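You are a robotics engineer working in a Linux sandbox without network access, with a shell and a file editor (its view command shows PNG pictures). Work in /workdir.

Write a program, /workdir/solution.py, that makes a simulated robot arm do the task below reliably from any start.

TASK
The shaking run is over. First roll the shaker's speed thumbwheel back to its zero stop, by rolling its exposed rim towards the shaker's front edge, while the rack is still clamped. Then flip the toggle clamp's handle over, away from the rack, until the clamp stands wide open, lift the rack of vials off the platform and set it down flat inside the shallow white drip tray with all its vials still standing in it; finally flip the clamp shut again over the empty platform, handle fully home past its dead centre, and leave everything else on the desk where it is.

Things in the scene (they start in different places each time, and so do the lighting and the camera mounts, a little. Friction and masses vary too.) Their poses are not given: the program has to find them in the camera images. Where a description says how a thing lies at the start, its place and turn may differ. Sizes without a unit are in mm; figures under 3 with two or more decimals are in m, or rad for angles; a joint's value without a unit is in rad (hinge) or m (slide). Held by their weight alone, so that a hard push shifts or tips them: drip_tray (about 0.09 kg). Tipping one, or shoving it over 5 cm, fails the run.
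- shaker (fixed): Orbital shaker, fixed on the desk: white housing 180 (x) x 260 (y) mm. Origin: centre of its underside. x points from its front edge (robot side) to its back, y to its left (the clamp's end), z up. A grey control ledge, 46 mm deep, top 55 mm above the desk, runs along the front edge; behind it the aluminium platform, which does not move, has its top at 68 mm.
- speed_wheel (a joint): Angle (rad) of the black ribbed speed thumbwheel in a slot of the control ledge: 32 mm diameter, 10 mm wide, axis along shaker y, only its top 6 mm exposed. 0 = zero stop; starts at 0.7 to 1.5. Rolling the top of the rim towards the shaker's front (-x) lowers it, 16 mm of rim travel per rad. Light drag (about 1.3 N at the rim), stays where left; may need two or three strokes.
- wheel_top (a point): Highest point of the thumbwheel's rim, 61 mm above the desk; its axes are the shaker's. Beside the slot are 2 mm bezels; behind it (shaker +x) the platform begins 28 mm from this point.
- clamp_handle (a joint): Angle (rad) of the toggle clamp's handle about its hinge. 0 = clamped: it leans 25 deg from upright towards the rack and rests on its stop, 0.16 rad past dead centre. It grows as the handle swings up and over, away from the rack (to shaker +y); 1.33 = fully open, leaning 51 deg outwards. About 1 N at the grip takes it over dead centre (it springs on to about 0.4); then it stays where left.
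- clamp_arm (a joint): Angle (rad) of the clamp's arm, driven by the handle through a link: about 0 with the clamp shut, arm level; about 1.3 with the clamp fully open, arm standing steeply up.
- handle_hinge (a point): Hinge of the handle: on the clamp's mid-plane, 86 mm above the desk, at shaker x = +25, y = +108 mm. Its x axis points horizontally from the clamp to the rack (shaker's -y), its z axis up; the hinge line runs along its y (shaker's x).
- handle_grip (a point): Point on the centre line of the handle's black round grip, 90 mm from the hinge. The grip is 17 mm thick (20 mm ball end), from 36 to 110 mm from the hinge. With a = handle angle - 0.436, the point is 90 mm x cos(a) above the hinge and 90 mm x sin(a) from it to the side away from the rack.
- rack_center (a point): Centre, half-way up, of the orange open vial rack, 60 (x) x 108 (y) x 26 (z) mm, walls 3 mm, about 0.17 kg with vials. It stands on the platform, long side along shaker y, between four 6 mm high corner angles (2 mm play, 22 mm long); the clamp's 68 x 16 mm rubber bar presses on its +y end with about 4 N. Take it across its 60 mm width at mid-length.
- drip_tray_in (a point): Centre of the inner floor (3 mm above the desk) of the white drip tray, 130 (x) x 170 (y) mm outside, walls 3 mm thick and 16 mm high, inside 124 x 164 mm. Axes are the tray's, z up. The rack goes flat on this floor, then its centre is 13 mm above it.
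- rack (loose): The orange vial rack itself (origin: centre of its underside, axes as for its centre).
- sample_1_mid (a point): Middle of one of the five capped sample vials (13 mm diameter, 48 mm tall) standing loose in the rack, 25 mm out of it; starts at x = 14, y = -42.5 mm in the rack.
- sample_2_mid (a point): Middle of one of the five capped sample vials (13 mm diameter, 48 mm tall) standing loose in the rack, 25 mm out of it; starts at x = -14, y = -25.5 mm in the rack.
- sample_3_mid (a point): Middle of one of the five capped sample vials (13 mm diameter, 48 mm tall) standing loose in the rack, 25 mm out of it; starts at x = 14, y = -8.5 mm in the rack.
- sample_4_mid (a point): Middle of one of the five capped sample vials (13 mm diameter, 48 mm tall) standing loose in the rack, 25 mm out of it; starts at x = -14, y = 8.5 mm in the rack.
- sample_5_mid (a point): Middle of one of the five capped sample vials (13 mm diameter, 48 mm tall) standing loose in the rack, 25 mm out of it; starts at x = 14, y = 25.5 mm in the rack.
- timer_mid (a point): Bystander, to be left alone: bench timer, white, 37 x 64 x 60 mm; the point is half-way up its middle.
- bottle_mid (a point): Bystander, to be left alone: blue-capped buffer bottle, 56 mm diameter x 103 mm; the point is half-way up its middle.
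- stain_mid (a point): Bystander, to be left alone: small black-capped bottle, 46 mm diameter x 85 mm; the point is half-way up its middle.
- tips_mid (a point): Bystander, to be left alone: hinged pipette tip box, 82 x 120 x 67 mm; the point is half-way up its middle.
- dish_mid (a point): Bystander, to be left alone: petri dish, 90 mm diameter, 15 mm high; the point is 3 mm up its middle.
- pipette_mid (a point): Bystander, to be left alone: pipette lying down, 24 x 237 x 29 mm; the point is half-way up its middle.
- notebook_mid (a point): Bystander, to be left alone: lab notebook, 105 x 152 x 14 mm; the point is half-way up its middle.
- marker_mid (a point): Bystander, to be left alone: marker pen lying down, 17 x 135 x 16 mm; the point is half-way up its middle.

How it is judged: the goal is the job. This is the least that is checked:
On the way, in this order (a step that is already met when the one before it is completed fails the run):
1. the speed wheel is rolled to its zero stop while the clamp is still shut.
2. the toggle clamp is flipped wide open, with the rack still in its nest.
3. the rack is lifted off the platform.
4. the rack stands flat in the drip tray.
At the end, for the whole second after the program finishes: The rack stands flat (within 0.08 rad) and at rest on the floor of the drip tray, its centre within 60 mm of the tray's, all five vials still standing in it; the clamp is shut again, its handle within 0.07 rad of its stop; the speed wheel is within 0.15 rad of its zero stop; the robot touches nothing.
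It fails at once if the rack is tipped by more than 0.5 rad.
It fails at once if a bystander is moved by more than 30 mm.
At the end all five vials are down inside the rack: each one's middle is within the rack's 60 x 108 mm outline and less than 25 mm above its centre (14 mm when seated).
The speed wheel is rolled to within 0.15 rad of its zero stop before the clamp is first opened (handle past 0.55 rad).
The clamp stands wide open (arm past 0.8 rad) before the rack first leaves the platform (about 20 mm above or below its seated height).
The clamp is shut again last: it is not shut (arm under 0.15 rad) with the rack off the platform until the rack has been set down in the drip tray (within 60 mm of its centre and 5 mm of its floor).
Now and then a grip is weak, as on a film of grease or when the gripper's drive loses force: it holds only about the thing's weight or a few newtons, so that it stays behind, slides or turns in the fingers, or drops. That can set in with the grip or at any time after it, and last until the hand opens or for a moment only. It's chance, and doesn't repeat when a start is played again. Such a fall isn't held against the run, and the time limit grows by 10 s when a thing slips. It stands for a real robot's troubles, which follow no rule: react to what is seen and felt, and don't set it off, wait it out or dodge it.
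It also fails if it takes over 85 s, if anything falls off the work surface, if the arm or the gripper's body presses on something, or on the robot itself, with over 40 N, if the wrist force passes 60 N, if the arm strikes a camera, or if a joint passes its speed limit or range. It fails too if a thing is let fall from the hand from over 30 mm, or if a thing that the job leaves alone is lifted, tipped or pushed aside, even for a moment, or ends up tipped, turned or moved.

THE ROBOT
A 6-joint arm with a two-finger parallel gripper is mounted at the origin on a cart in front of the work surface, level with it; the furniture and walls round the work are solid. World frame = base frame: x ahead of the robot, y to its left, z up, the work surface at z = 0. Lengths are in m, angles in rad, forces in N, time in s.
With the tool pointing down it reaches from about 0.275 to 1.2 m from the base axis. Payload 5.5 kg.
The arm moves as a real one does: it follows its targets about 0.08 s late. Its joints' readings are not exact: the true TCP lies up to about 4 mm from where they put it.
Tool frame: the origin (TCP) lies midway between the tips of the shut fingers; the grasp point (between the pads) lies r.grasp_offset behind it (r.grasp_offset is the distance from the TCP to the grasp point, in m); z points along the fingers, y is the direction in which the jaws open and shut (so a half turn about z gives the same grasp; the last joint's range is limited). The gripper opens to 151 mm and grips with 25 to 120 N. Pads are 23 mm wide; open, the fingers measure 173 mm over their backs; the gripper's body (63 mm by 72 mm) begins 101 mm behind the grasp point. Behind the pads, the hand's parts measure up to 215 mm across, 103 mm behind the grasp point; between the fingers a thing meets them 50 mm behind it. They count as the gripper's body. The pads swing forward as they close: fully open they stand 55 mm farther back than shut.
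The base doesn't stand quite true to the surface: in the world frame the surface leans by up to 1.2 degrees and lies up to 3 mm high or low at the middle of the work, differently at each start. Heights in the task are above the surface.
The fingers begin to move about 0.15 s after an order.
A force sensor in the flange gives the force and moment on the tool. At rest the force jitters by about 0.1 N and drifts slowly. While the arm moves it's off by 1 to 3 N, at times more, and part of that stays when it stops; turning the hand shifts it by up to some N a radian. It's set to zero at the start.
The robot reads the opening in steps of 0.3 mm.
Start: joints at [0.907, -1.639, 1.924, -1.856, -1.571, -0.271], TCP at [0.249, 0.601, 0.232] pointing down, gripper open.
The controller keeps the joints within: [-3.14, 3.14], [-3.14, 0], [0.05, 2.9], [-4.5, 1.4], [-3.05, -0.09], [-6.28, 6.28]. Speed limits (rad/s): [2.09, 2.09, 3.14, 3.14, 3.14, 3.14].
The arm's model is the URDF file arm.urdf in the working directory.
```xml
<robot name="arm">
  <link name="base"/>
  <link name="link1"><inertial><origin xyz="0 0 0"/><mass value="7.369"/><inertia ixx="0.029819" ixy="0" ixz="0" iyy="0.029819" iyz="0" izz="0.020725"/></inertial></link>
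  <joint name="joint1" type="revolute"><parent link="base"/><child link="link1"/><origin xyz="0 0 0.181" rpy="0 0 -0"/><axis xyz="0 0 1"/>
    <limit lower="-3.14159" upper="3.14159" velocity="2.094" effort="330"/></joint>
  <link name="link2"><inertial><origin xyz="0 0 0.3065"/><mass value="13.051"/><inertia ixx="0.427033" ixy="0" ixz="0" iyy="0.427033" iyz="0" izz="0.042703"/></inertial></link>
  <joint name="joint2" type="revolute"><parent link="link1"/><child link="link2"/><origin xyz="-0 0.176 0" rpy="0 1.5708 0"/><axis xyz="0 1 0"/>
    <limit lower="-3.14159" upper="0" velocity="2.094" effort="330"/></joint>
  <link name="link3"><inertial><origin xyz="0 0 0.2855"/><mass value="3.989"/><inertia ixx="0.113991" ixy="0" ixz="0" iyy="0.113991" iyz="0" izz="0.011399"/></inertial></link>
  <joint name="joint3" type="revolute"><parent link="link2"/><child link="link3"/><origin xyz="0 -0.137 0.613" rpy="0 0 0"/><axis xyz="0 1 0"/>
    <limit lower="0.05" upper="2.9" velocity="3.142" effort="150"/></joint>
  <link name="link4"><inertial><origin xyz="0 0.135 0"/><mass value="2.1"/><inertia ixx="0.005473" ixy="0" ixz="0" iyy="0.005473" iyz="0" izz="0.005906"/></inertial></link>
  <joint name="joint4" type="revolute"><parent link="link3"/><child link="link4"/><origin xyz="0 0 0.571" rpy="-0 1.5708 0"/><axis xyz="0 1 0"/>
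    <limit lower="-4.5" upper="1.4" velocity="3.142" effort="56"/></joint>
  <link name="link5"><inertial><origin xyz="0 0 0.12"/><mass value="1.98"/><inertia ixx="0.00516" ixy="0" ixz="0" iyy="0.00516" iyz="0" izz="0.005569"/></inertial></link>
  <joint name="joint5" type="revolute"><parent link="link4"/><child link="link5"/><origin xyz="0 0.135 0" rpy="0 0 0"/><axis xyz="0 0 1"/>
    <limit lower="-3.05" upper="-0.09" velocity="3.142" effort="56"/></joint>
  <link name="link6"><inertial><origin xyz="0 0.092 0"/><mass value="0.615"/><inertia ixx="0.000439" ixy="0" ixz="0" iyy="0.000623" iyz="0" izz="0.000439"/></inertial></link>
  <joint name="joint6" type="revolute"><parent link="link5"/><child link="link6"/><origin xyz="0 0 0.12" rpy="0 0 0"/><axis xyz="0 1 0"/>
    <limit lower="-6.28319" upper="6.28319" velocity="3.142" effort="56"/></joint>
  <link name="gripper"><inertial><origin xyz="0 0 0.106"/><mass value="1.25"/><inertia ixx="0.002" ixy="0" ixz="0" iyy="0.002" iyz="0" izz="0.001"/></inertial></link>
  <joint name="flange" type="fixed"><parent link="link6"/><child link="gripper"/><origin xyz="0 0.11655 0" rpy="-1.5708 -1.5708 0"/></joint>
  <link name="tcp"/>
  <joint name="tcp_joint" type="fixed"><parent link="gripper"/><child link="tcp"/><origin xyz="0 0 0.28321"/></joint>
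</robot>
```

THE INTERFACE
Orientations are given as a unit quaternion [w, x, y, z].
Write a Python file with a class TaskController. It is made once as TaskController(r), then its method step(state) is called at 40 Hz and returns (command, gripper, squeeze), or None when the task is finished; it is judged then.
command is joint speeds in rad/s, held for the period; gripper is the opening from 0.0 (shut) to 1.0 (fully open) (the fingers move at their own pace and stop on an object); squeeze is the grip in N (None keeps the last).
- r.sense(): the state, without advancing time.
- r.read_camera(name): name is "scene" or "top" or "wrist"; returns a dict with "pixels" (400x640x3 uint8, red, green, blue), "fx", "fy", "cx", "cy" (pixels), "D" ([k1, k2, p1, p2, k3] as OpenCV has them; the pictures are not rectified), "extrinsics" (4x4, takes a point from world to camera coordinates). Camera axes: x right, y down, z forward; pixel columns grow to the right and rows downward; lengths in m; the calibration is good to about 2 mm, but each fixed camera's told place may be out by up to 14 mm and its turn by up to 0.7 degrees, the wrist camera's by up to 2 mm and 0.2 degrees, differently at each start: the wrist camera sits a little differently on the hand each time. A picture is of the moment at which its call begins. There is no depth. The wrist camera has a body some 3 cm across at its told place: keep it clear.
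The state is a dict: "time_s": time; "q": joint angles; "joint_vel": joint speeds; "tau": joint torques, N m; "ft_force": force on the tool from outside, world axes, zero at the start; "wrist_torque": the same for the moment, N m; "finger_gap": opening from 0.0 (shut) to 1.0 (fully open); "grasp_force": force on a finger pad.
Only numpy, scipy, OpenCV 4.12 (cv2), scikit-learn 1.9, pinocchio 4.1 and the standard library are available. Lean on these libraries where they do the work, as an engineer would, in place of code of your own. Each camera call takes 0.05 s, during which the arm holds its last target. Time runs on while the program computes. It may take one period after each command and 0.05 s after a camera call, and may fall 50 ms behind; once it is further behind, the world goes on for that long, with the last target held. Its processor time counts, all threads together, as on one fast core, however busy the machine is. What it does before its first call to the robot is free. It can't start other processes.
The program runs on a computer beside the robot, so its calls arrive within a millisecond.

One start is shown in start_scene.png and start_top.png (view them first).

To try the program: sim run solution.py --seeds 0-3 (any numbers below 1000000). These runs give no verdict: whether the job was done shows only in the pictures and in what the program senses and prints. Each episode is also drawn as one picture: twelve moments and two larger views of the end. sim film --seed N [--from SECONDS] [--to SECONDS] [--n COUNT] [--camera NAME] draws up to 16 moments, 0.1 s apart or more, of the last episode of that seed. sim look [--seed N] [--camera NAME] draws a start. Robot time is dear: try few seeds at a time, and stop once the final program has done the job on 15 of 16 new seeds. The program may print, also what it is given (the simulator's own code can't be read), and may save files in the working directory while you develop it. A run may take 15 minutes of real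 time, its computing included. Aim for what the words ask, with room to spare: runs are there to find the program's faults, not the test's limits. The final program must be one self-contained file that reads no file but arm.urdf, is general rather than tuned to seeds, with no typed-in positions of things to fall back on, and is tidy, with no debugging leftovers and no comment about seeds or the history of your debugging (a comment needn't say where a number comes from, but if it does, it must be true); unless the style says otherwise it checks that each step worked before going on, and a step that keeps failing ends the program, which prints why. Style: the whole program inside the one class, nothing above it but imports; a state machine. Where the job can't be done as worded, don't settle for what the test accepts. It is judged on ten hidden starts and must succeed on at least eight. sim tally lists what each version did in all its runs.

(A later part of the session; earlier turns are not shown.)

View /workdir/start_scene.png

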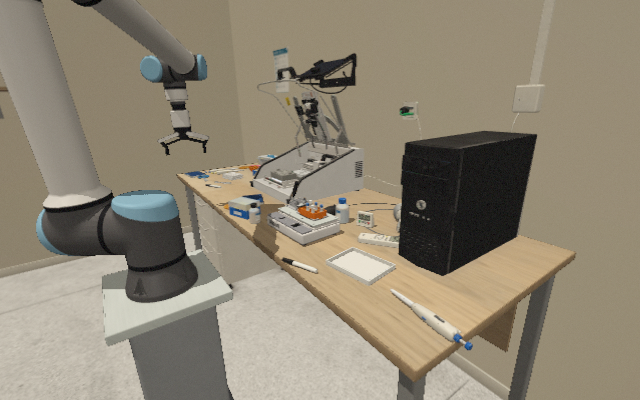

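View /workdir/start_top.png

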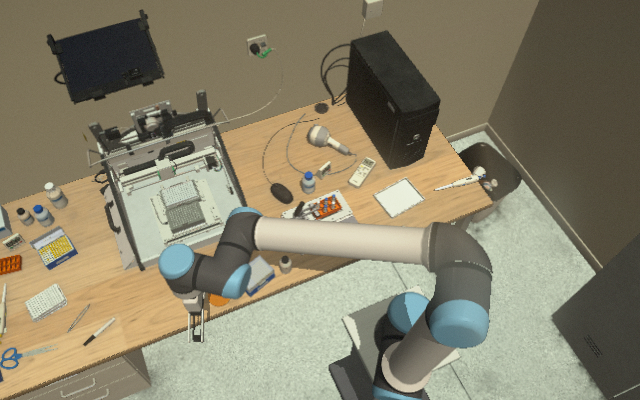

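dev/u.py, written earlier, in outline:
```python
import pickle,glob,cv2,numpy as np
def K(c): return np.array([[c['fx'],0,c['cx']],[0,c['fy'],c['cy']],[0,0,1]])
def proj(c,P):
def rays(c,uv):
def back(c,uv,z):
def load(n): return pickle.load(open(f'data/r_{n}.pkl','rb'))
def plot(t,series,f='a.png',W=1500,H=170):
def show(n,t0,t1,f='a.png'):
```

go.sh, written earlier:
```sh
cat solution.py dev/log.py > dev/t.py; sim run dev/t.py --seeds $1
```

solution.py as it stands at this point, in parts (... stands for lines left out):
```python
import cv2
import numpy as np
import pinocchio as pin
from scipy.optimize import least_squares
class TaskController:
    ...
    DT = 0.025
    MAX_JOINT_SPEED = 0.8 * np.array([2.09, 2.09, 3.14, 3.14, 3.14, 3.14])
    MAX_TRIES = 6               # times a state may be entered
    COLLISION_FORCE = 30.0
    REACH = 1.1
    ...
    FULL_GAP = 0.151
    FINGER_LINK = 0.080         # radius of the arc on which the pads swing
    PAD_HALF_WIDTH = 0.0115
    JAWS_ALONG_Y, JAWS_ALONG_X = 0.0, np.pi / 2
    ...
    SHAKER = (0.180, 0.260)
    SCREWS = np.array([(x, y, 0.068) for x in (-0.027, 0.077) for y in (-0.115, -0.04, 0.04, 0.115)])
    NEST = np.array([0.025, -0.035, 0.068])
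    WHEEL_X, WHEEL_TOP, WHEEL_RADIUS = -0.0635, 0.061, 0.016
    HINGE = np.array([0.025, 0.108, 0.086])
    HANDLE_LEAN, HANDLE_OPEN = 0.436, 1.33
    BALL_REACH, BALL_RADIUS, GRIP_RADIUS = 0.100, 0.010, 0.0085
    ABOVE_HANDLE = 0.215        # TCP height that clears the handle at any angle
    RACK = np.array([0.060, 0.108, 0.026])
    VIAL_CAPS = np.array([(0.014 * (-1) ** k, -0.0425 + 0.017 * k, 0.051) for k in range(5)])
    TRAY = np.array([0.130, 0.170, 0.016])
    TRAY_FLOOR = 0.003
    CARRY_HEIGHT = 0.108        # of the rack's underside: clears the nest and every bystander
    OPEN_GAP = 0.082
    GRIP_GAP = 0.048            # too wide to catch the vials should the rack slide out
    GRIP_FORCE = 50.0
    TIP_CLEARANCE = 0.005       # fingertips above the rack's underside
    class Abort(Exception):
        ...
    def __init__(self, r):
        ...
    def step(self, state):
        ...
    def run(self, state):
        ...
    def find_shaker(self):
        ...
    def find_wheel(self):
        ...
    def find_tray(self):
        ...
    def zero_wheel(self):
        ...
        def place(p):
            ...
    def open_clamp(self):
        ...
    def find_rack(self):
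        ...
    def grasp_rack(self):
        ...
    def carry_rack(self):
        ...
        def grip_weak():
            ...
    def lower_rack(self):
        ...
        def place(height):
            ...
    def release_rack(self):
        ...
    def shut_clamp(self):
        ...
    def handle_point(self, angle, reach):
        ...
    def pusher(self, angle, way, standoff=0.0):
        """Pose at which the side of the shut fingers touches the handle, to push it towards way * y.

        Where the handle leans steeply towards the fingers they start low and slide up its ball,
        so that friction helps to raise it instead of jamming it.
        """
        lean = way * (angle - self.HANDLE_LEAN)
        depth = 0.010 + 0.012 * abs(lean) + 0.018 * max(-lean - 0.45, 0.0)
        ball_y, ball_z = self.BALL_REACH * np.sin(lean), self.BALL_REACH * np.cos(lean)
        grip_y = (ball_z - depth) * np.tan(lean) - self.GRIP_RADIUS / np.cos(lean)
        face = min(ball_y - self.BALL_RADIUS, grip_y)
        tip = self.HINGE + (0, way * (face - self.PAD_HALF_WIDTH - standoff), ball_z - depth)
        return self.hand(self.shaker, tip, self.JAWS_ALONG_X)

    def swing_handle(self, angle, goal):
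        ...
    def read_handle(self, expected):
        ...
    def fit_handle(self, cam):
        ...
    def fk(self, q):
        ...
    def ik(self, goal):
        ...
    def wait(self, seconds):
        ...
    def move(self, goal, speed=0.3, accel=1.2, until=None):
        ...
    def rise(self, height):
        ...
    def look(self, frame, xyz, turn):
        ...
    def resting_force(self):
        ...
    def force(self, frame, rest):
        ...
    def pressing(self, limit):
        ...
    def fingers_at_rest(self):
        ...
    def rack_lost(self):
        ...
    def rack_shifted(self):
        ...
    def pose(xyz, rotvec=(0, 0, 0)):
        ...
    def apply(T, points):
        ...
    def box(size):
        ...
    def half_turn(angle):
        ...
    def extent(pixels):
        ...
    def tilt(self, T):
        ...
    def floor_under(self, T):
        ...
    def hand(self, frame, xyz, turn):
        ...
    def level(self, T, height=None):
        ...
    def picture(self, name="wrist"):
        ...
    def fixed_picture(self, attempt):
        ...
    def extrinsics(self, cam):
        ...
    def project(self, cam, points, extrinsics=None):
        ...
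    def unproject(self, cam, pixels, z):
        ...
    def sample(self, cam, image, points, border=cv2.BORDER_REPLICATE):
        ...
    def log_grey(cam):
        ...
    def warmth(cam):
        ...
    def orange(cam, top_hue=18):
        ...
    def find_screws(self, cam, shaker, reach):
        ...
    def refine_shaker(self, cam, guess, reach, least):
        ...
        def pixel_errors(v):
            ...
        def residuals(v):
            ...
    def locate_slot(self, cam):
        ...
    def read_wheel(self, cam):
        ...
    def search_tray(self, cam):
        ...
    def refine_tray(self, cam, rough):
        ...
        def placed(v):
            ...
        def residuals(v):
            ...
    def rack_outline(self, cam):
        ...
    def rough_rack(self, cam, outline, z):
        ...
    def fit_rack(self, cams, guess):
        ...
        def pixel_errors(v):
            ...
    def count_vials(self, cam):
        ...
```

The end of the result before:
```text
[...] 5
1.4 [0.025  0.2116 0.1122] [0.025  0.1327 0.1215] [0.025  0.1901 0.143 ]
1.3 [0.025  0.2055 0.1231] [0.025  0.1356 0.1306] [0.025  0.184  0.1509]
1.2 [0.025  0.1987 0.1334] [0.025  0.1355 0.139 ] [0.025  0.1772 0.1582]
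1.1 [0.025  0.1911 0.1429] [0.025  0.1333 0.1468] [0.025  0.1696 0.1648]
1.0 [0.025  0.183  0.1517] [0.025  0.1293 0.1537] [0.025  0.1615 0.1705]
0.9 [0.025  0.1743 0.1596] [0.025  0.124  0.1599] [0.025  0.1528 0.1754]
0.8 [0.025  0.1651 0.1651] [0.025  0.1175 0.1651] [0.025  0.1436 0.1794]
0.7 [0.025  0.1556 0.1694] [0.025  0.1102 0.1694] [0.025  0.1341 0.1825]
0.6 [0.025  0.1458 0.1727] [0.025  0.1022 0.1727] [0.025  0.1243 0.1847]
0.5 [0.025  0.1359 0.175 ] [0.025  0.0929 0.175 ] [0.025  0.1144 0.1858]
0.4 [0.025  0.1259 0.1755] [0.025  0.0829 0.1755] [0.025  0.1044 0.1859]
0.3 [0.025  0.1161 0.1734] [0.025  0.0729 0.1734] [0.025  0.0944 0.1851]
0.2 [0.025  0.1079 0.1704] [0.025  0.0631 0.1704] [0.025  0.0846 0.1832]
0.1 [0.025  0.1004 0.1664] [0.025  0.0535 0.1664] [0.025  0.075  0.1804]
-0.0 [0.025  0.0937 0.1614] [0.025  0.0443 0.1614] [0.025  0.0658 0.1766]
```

```bash
cd /workdir; python - <<'E'
s=open('solution.py').read()
i=s.index("        depth = 0.010 + 0.012");j=s.index("        return self.hand(self.shaker, tip, ")
s=s[:i]+'''        face = self.BALL_REACH * np.sin(lean) - self.BALL_RADIUS
        if lean < 0:
            height = self.BALL_REACH * np.cos(lean) - 0.011 + 0.008 * lean + 0.02 * min(lean + 0.45, 0.0)
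        else:
            reach = self.BALL_REACH - 0.011
            height = reach * np.cos(lean) + self.GRIP_RADIUS * np.sin(lean)
            face = min(face, reach * np.sin(lean) - self.GRIP_RADIUS * np.cos(lean))
        tip = self.HINGE + (0, way * (face - self.PAD_HALF_WIDTH - standoff), height)
'''+s[j:]
open('solution.py','w').write(s)
E
sh dev/go.sh 4-5
```

```text
seed 4: ran (53.25 s)
  peaks (forces smoothed over 0.04 s; joint_speed as a share of its limit): {'wrist_N': 12.25, 'joint_speed': 0.61}
  printed:
    shaker [ 0.481   0.0166  0.0045 -0.0094  0.0143 -0.0466 -0.      0.      0.     -0.0003 -0.0004 -0.0001] 8 0.06812922134012123
    shaker [ 0.4825  0.017   0.0042 -0.0092  0.0164 -0.0457 -0.0011  0.     -0.     -0.0013 -0.0014 -0.0003] 8 0.07582591936788008
    slot -0.05499999999999994 0.40098047
    tray scene 0.23798823 [ 0.4779 -0.3233  0.0072]
    tray wrist 0.4664124 [ 0.4795 -0.3332  0.0073]
    tray fit [ 0.4794 -0.3316  0.0073] [ 0.0002  0.0015  0.0057 -0.0001] [0.0001 0.0002]
    mark 0.22500000000000053 1.4483976
    mark 0.02000000000000035 1.419002
    mark 0.02000000000000035 1.4222
    handle 8.326672684688674e-17 0.5594726
    swing end 1.3385149118958644
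    handle 1.3000000000000012 0.5401104
    rack [ 0.0257 -0.0348  0.0615] [0.0795 0.3037 0.0615] [-0.0282 -0.0152 -0.0042  1.0805] 0.751107044478458
    shift 0.11204205963530839
    shift 0.6579459081656306
    shift 0.6378971245748271
    rack [ 0.0121 -0.3477  0.0006] [-0.0006  0.0009  0.0006] [ 0.0263  0.0017 -0.0056  2.2562] 0.8296298515332396
    handle 1.3150000000000013 0.54570657
    swing end -0.008273814793490394
    handle -0.004999999999999921 0.5580938
    Done.
    data/r_42067.pkl find_shaker@0.0 find_wheel@2.5 find_tray@4.5 zero_wheel@7.4 zero_wheel@11.6 zero_wheel@15.0 open_clamp@19.4 open_clamp@27.1 find_rack@27.9 grasp_rack@30.2 carry_rack@33.1 lower_rack@36.0 release_rack@38.8 find_rack@39.8 shut_clamp@41.7 shut_clamp@50.7
seed 5: ran (49.43 s)
  peaks (forces smoothed over 0.04 s; joint_speed as a share of its limit): {'wrist_N': 12.46, 'joint_speed': 0.6}
  printed:
    shaker [ 0.5459  0.1185  0.0003  0.0103 -0.0017  0.0039  0.     -0.      0.      0.0003  0.0001  0.    ] 8 0.05740607492939631
    shaker [ 0.5468  0.1179  0.0002  0.0117 -0.0006  0.0039 -0.0005 -0.0005 -0.0002  0.0005 -0.0008 -0.0001] 7 0.07548908255744967
    slot -0.05499999999999994 0.8723309
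    tray scene 0.27297983 [ 0.5081 -0.2122 -0.0037]
    tray wrist 0.46799427 [ 0.513  -0.2154 -0.0037]
    tray fit [ 0.5118 -0.2106 -0.0037] [-0.0017  0.0046  0.0539  0.0001] [0.0002 0.0002]
    mark 0.02000000000000035 1.5828242
    mark 0.02000000000000035 1.5773492
    handle 0.03000000000000011 0.59725696
    swing end 1.3432788080083709
    handle 1.325000000000001 0.63064504
    rack [ 0.0256 -0.0344  0.0599] [0.0468 0.2968 0.0599] [-0.0194 -0.0089 -0.0123  0.6371] 0.6253499926626992
    shift 0.32139046829917817
    shift 0.8129627143438393
    shift 1.2726841783579783
    rack [-0.0365 -0.3281 -0.003 ] [-0.0003  0.0003 -0.003 ] [0.0221 0.0104 0.0045 1.6646] 0.6635050129193458
    handle 1.3300000000000012 0.6350212
    swing end -0.006764911895866222
    handle 0.025000000000000105 0.6258037
    Done.
    data/r_43059.pkl find_shaker@0.0 find_wheel@2.4 find_tray@4.2 zero_wheel@7.1 zero_wheel@11.3 open_clamp@15.7 open_clamp@23.4 find_rack@24.2 grasp_rack@26.5 carry_rack@29.4 lower_rack@32.3 release_rack@35.0 find_rack@36.1 shut_clamp@38.0 shut_clamp@46.9
seed 4 drawn, picture: /workdir/pics/film_6_4.png
seed 5 drawn, picture: /workdir/pics/film_6_5.png
2 run
```

```bash
cd /workdir; python -c "
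from dev.u import *
show(43059,7,50);show(42067,7,54,'c.png')
for n in(43059,42067):
  D=load(n);L=D['L'];S=D['shaker'];z=((L[:,4:7]-S[:3,3])@S[:3,:3])[:,2];print(z.min(), S[:3,3], [c['shaker'][2,3] for c in D['pics'] if c['shaker'] is not None][::4])
"
```

View /workdir/a.png

View /workdir/pics/film_6_5.png

```text
0.0005628361172068142 [0.5468 0.1179 0.0001] [np.float64(0.00032937812080215497), np.float64(0.00019107078083074368), np.float64(7.427866754459361e-05), np.float64(7.427866754459361e-05), np.float64(7.427866754459361e-05)]
0.0005643307517024036 [0.4825 0.017  0.0042] [np.float64(0.0045341440484729205), np.float64(0.004156384750504165), np.float64(0.0041893923963919975), np.float64(0.0041893923963919975), np.float64(0.0041893923963919975)]
```

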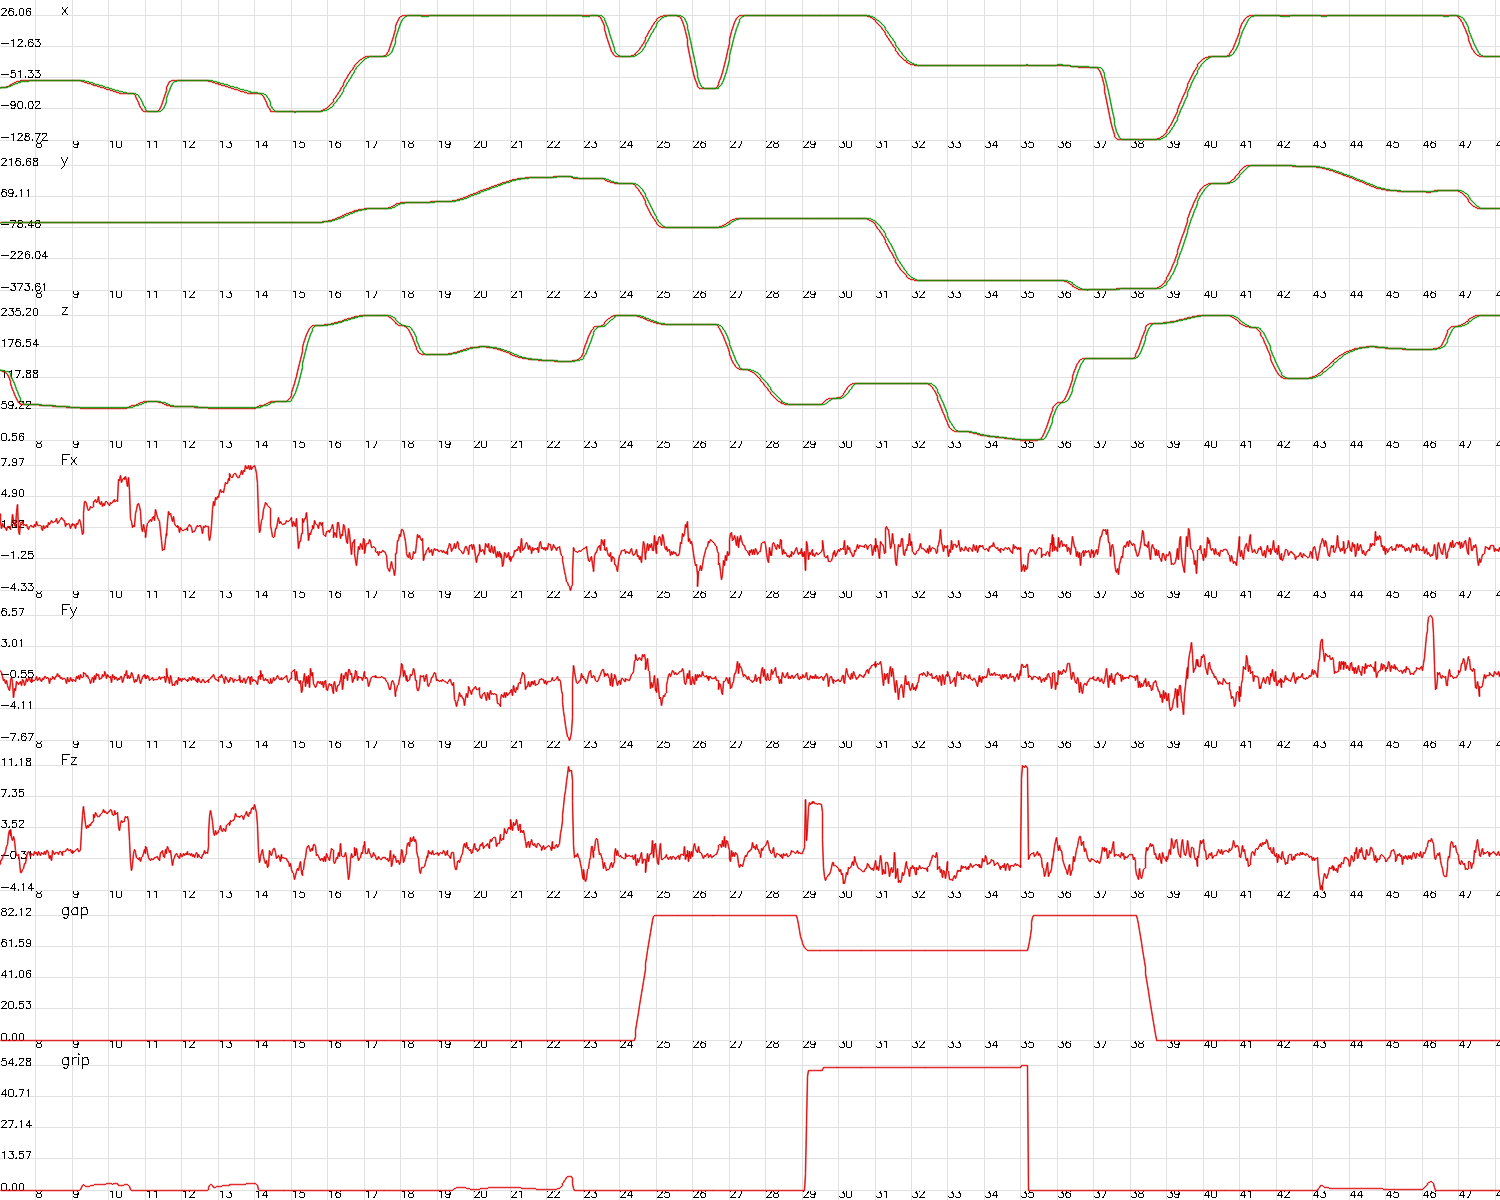

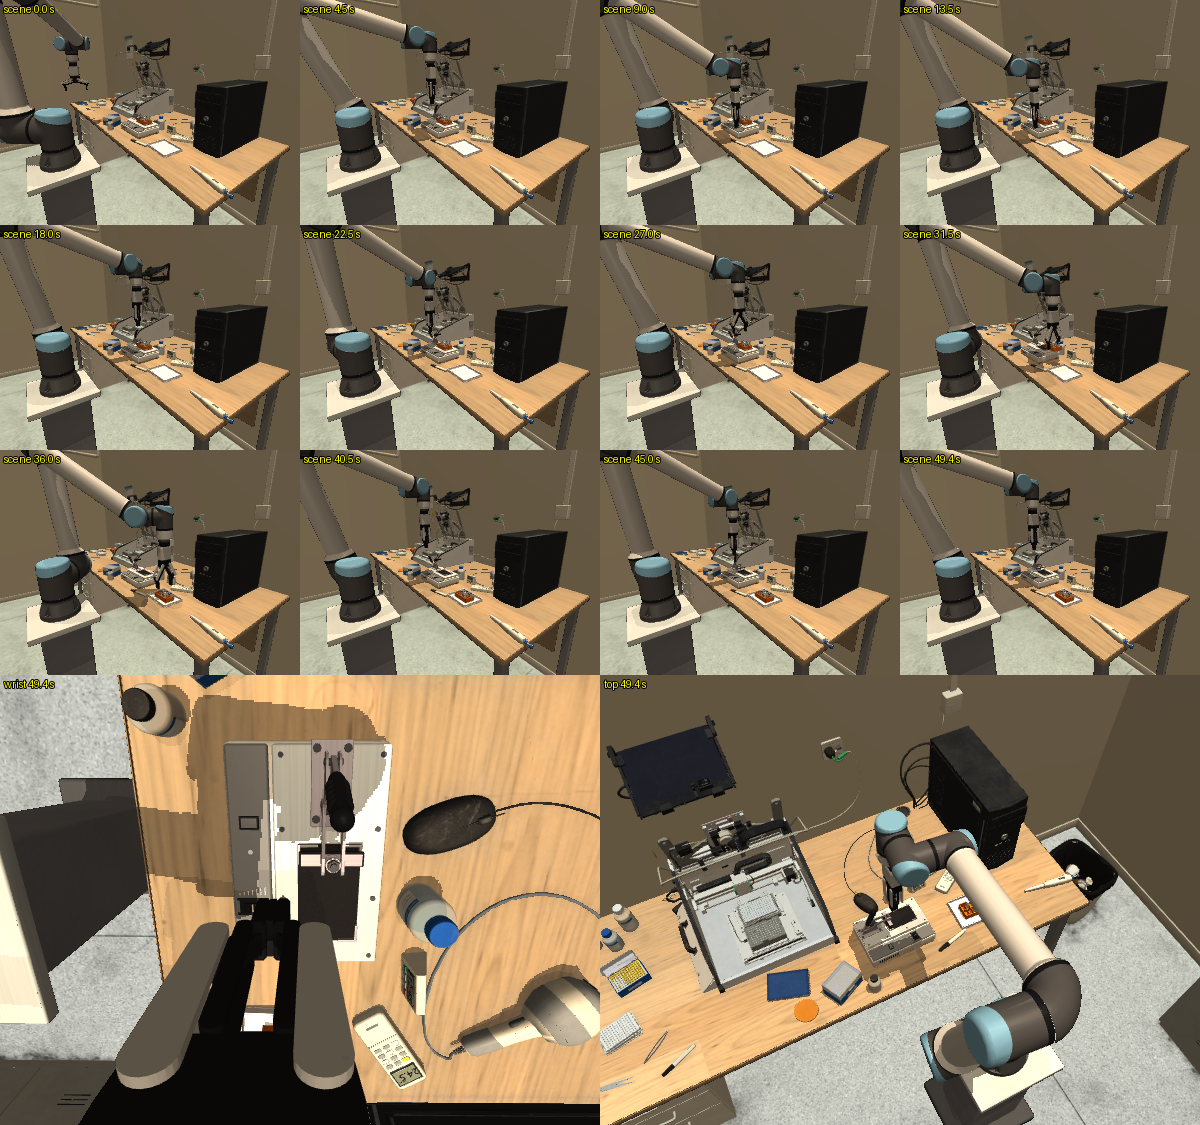

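```bash
cd /workdir; cat > dev/v5.py <<'E'
from u import *
exec(open('solution.py').read())
s=TaskController.__new__(TaskController);out=[]
for n in(43059,42067):
  D=load(n);P=D['pics'];s.shaker=D['shaker'];s.mount=D['mount'];s.tray=D['tray'];row=[]
  F=[c for c in P if c['state']=='find_rack']
  for k,c in enumerate(F):
    T=s.shaker@s.pose(s.NEST) if k<2 else s.tray@s.pose((0,0,.002))
    o=s.rack_outline(c);x0,y0=o.mean(0).astype(int)-(45,65);y0=max(y0,0);im=cv2.resize(c['pixels'][y0:y0+135,x0:x0+90,::-1],None,fx=5,fy=5,interpolation=0)
    B=s.project(c,s.apply(T,s.box(s.RACK)))
    for p in B:cv2.circle(im,((p-(x0,y0)+.5)*5).astype(int),2,(0,255,0),-1)
    cv2.polylines(im,[((o-(x0,y0)+.5)*5).astype('i4')],1,(255,255,0));row.append(im)
    print((s.extent(B)-s.extent(o)).round(1)[::2])
  out.append(np.hstack(row))
cv2.imwrite('b.png',np.vstack(out))
E
python dev/v5.py
```

View /workdir/b.png

```text
[-0.5  1.5  2.6  3.1  3.1  3.1  3.2  2.9  2.2  1.4  1.3  1.   0.3 -0.7 -1.  -0.7 -0.5 -0.5]
[ 2.1  2.9  5.2  7.   4.7  2.6  3.1  2.5  1.   1.6  0.9  1.   0.6 -0.   0.6  1.7  2.1  2.2]
[1.4 1.9 2.5 2.8 2.8 2.4 2.9 2.6 2.  1.3 1.9 2.2 2.3 2.  1.3 2.  2.3 2. ]
[2.8 4.2 6.9 8.8 5.7 2.4 2.9 2.5 1.6 1.7 1.3 1.7 1.9 1.8 1.4 2.6 3.3 3.3]
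[-0.4  1.4  2.3  2.8  2.6  2.4  2.8  2.8  2.   2.2  1.9  1.4  0.7 -0.  -0.3 -0.   0.1 -0.1]
[2.2 3.4 6.1 8.  4.8 2.9 3.1 2.6 1.7 2.4 2.5 2.2 1.2 0.  0.4 2.1 2.6 2.5]
[2.6 2.2 2.8 3.1 3.  2.4 2.9 2.5 1.8 1.  1.5 1.8 1.9 1.7 1.6 2.7 3.  3. ]
[ 2.9  5.2  9.6 11.   5.7  2.9  2.9  2.5  1.7  2.4  2.   2.1  2.   1.7  1.   1.8  2.5  2.9]
```

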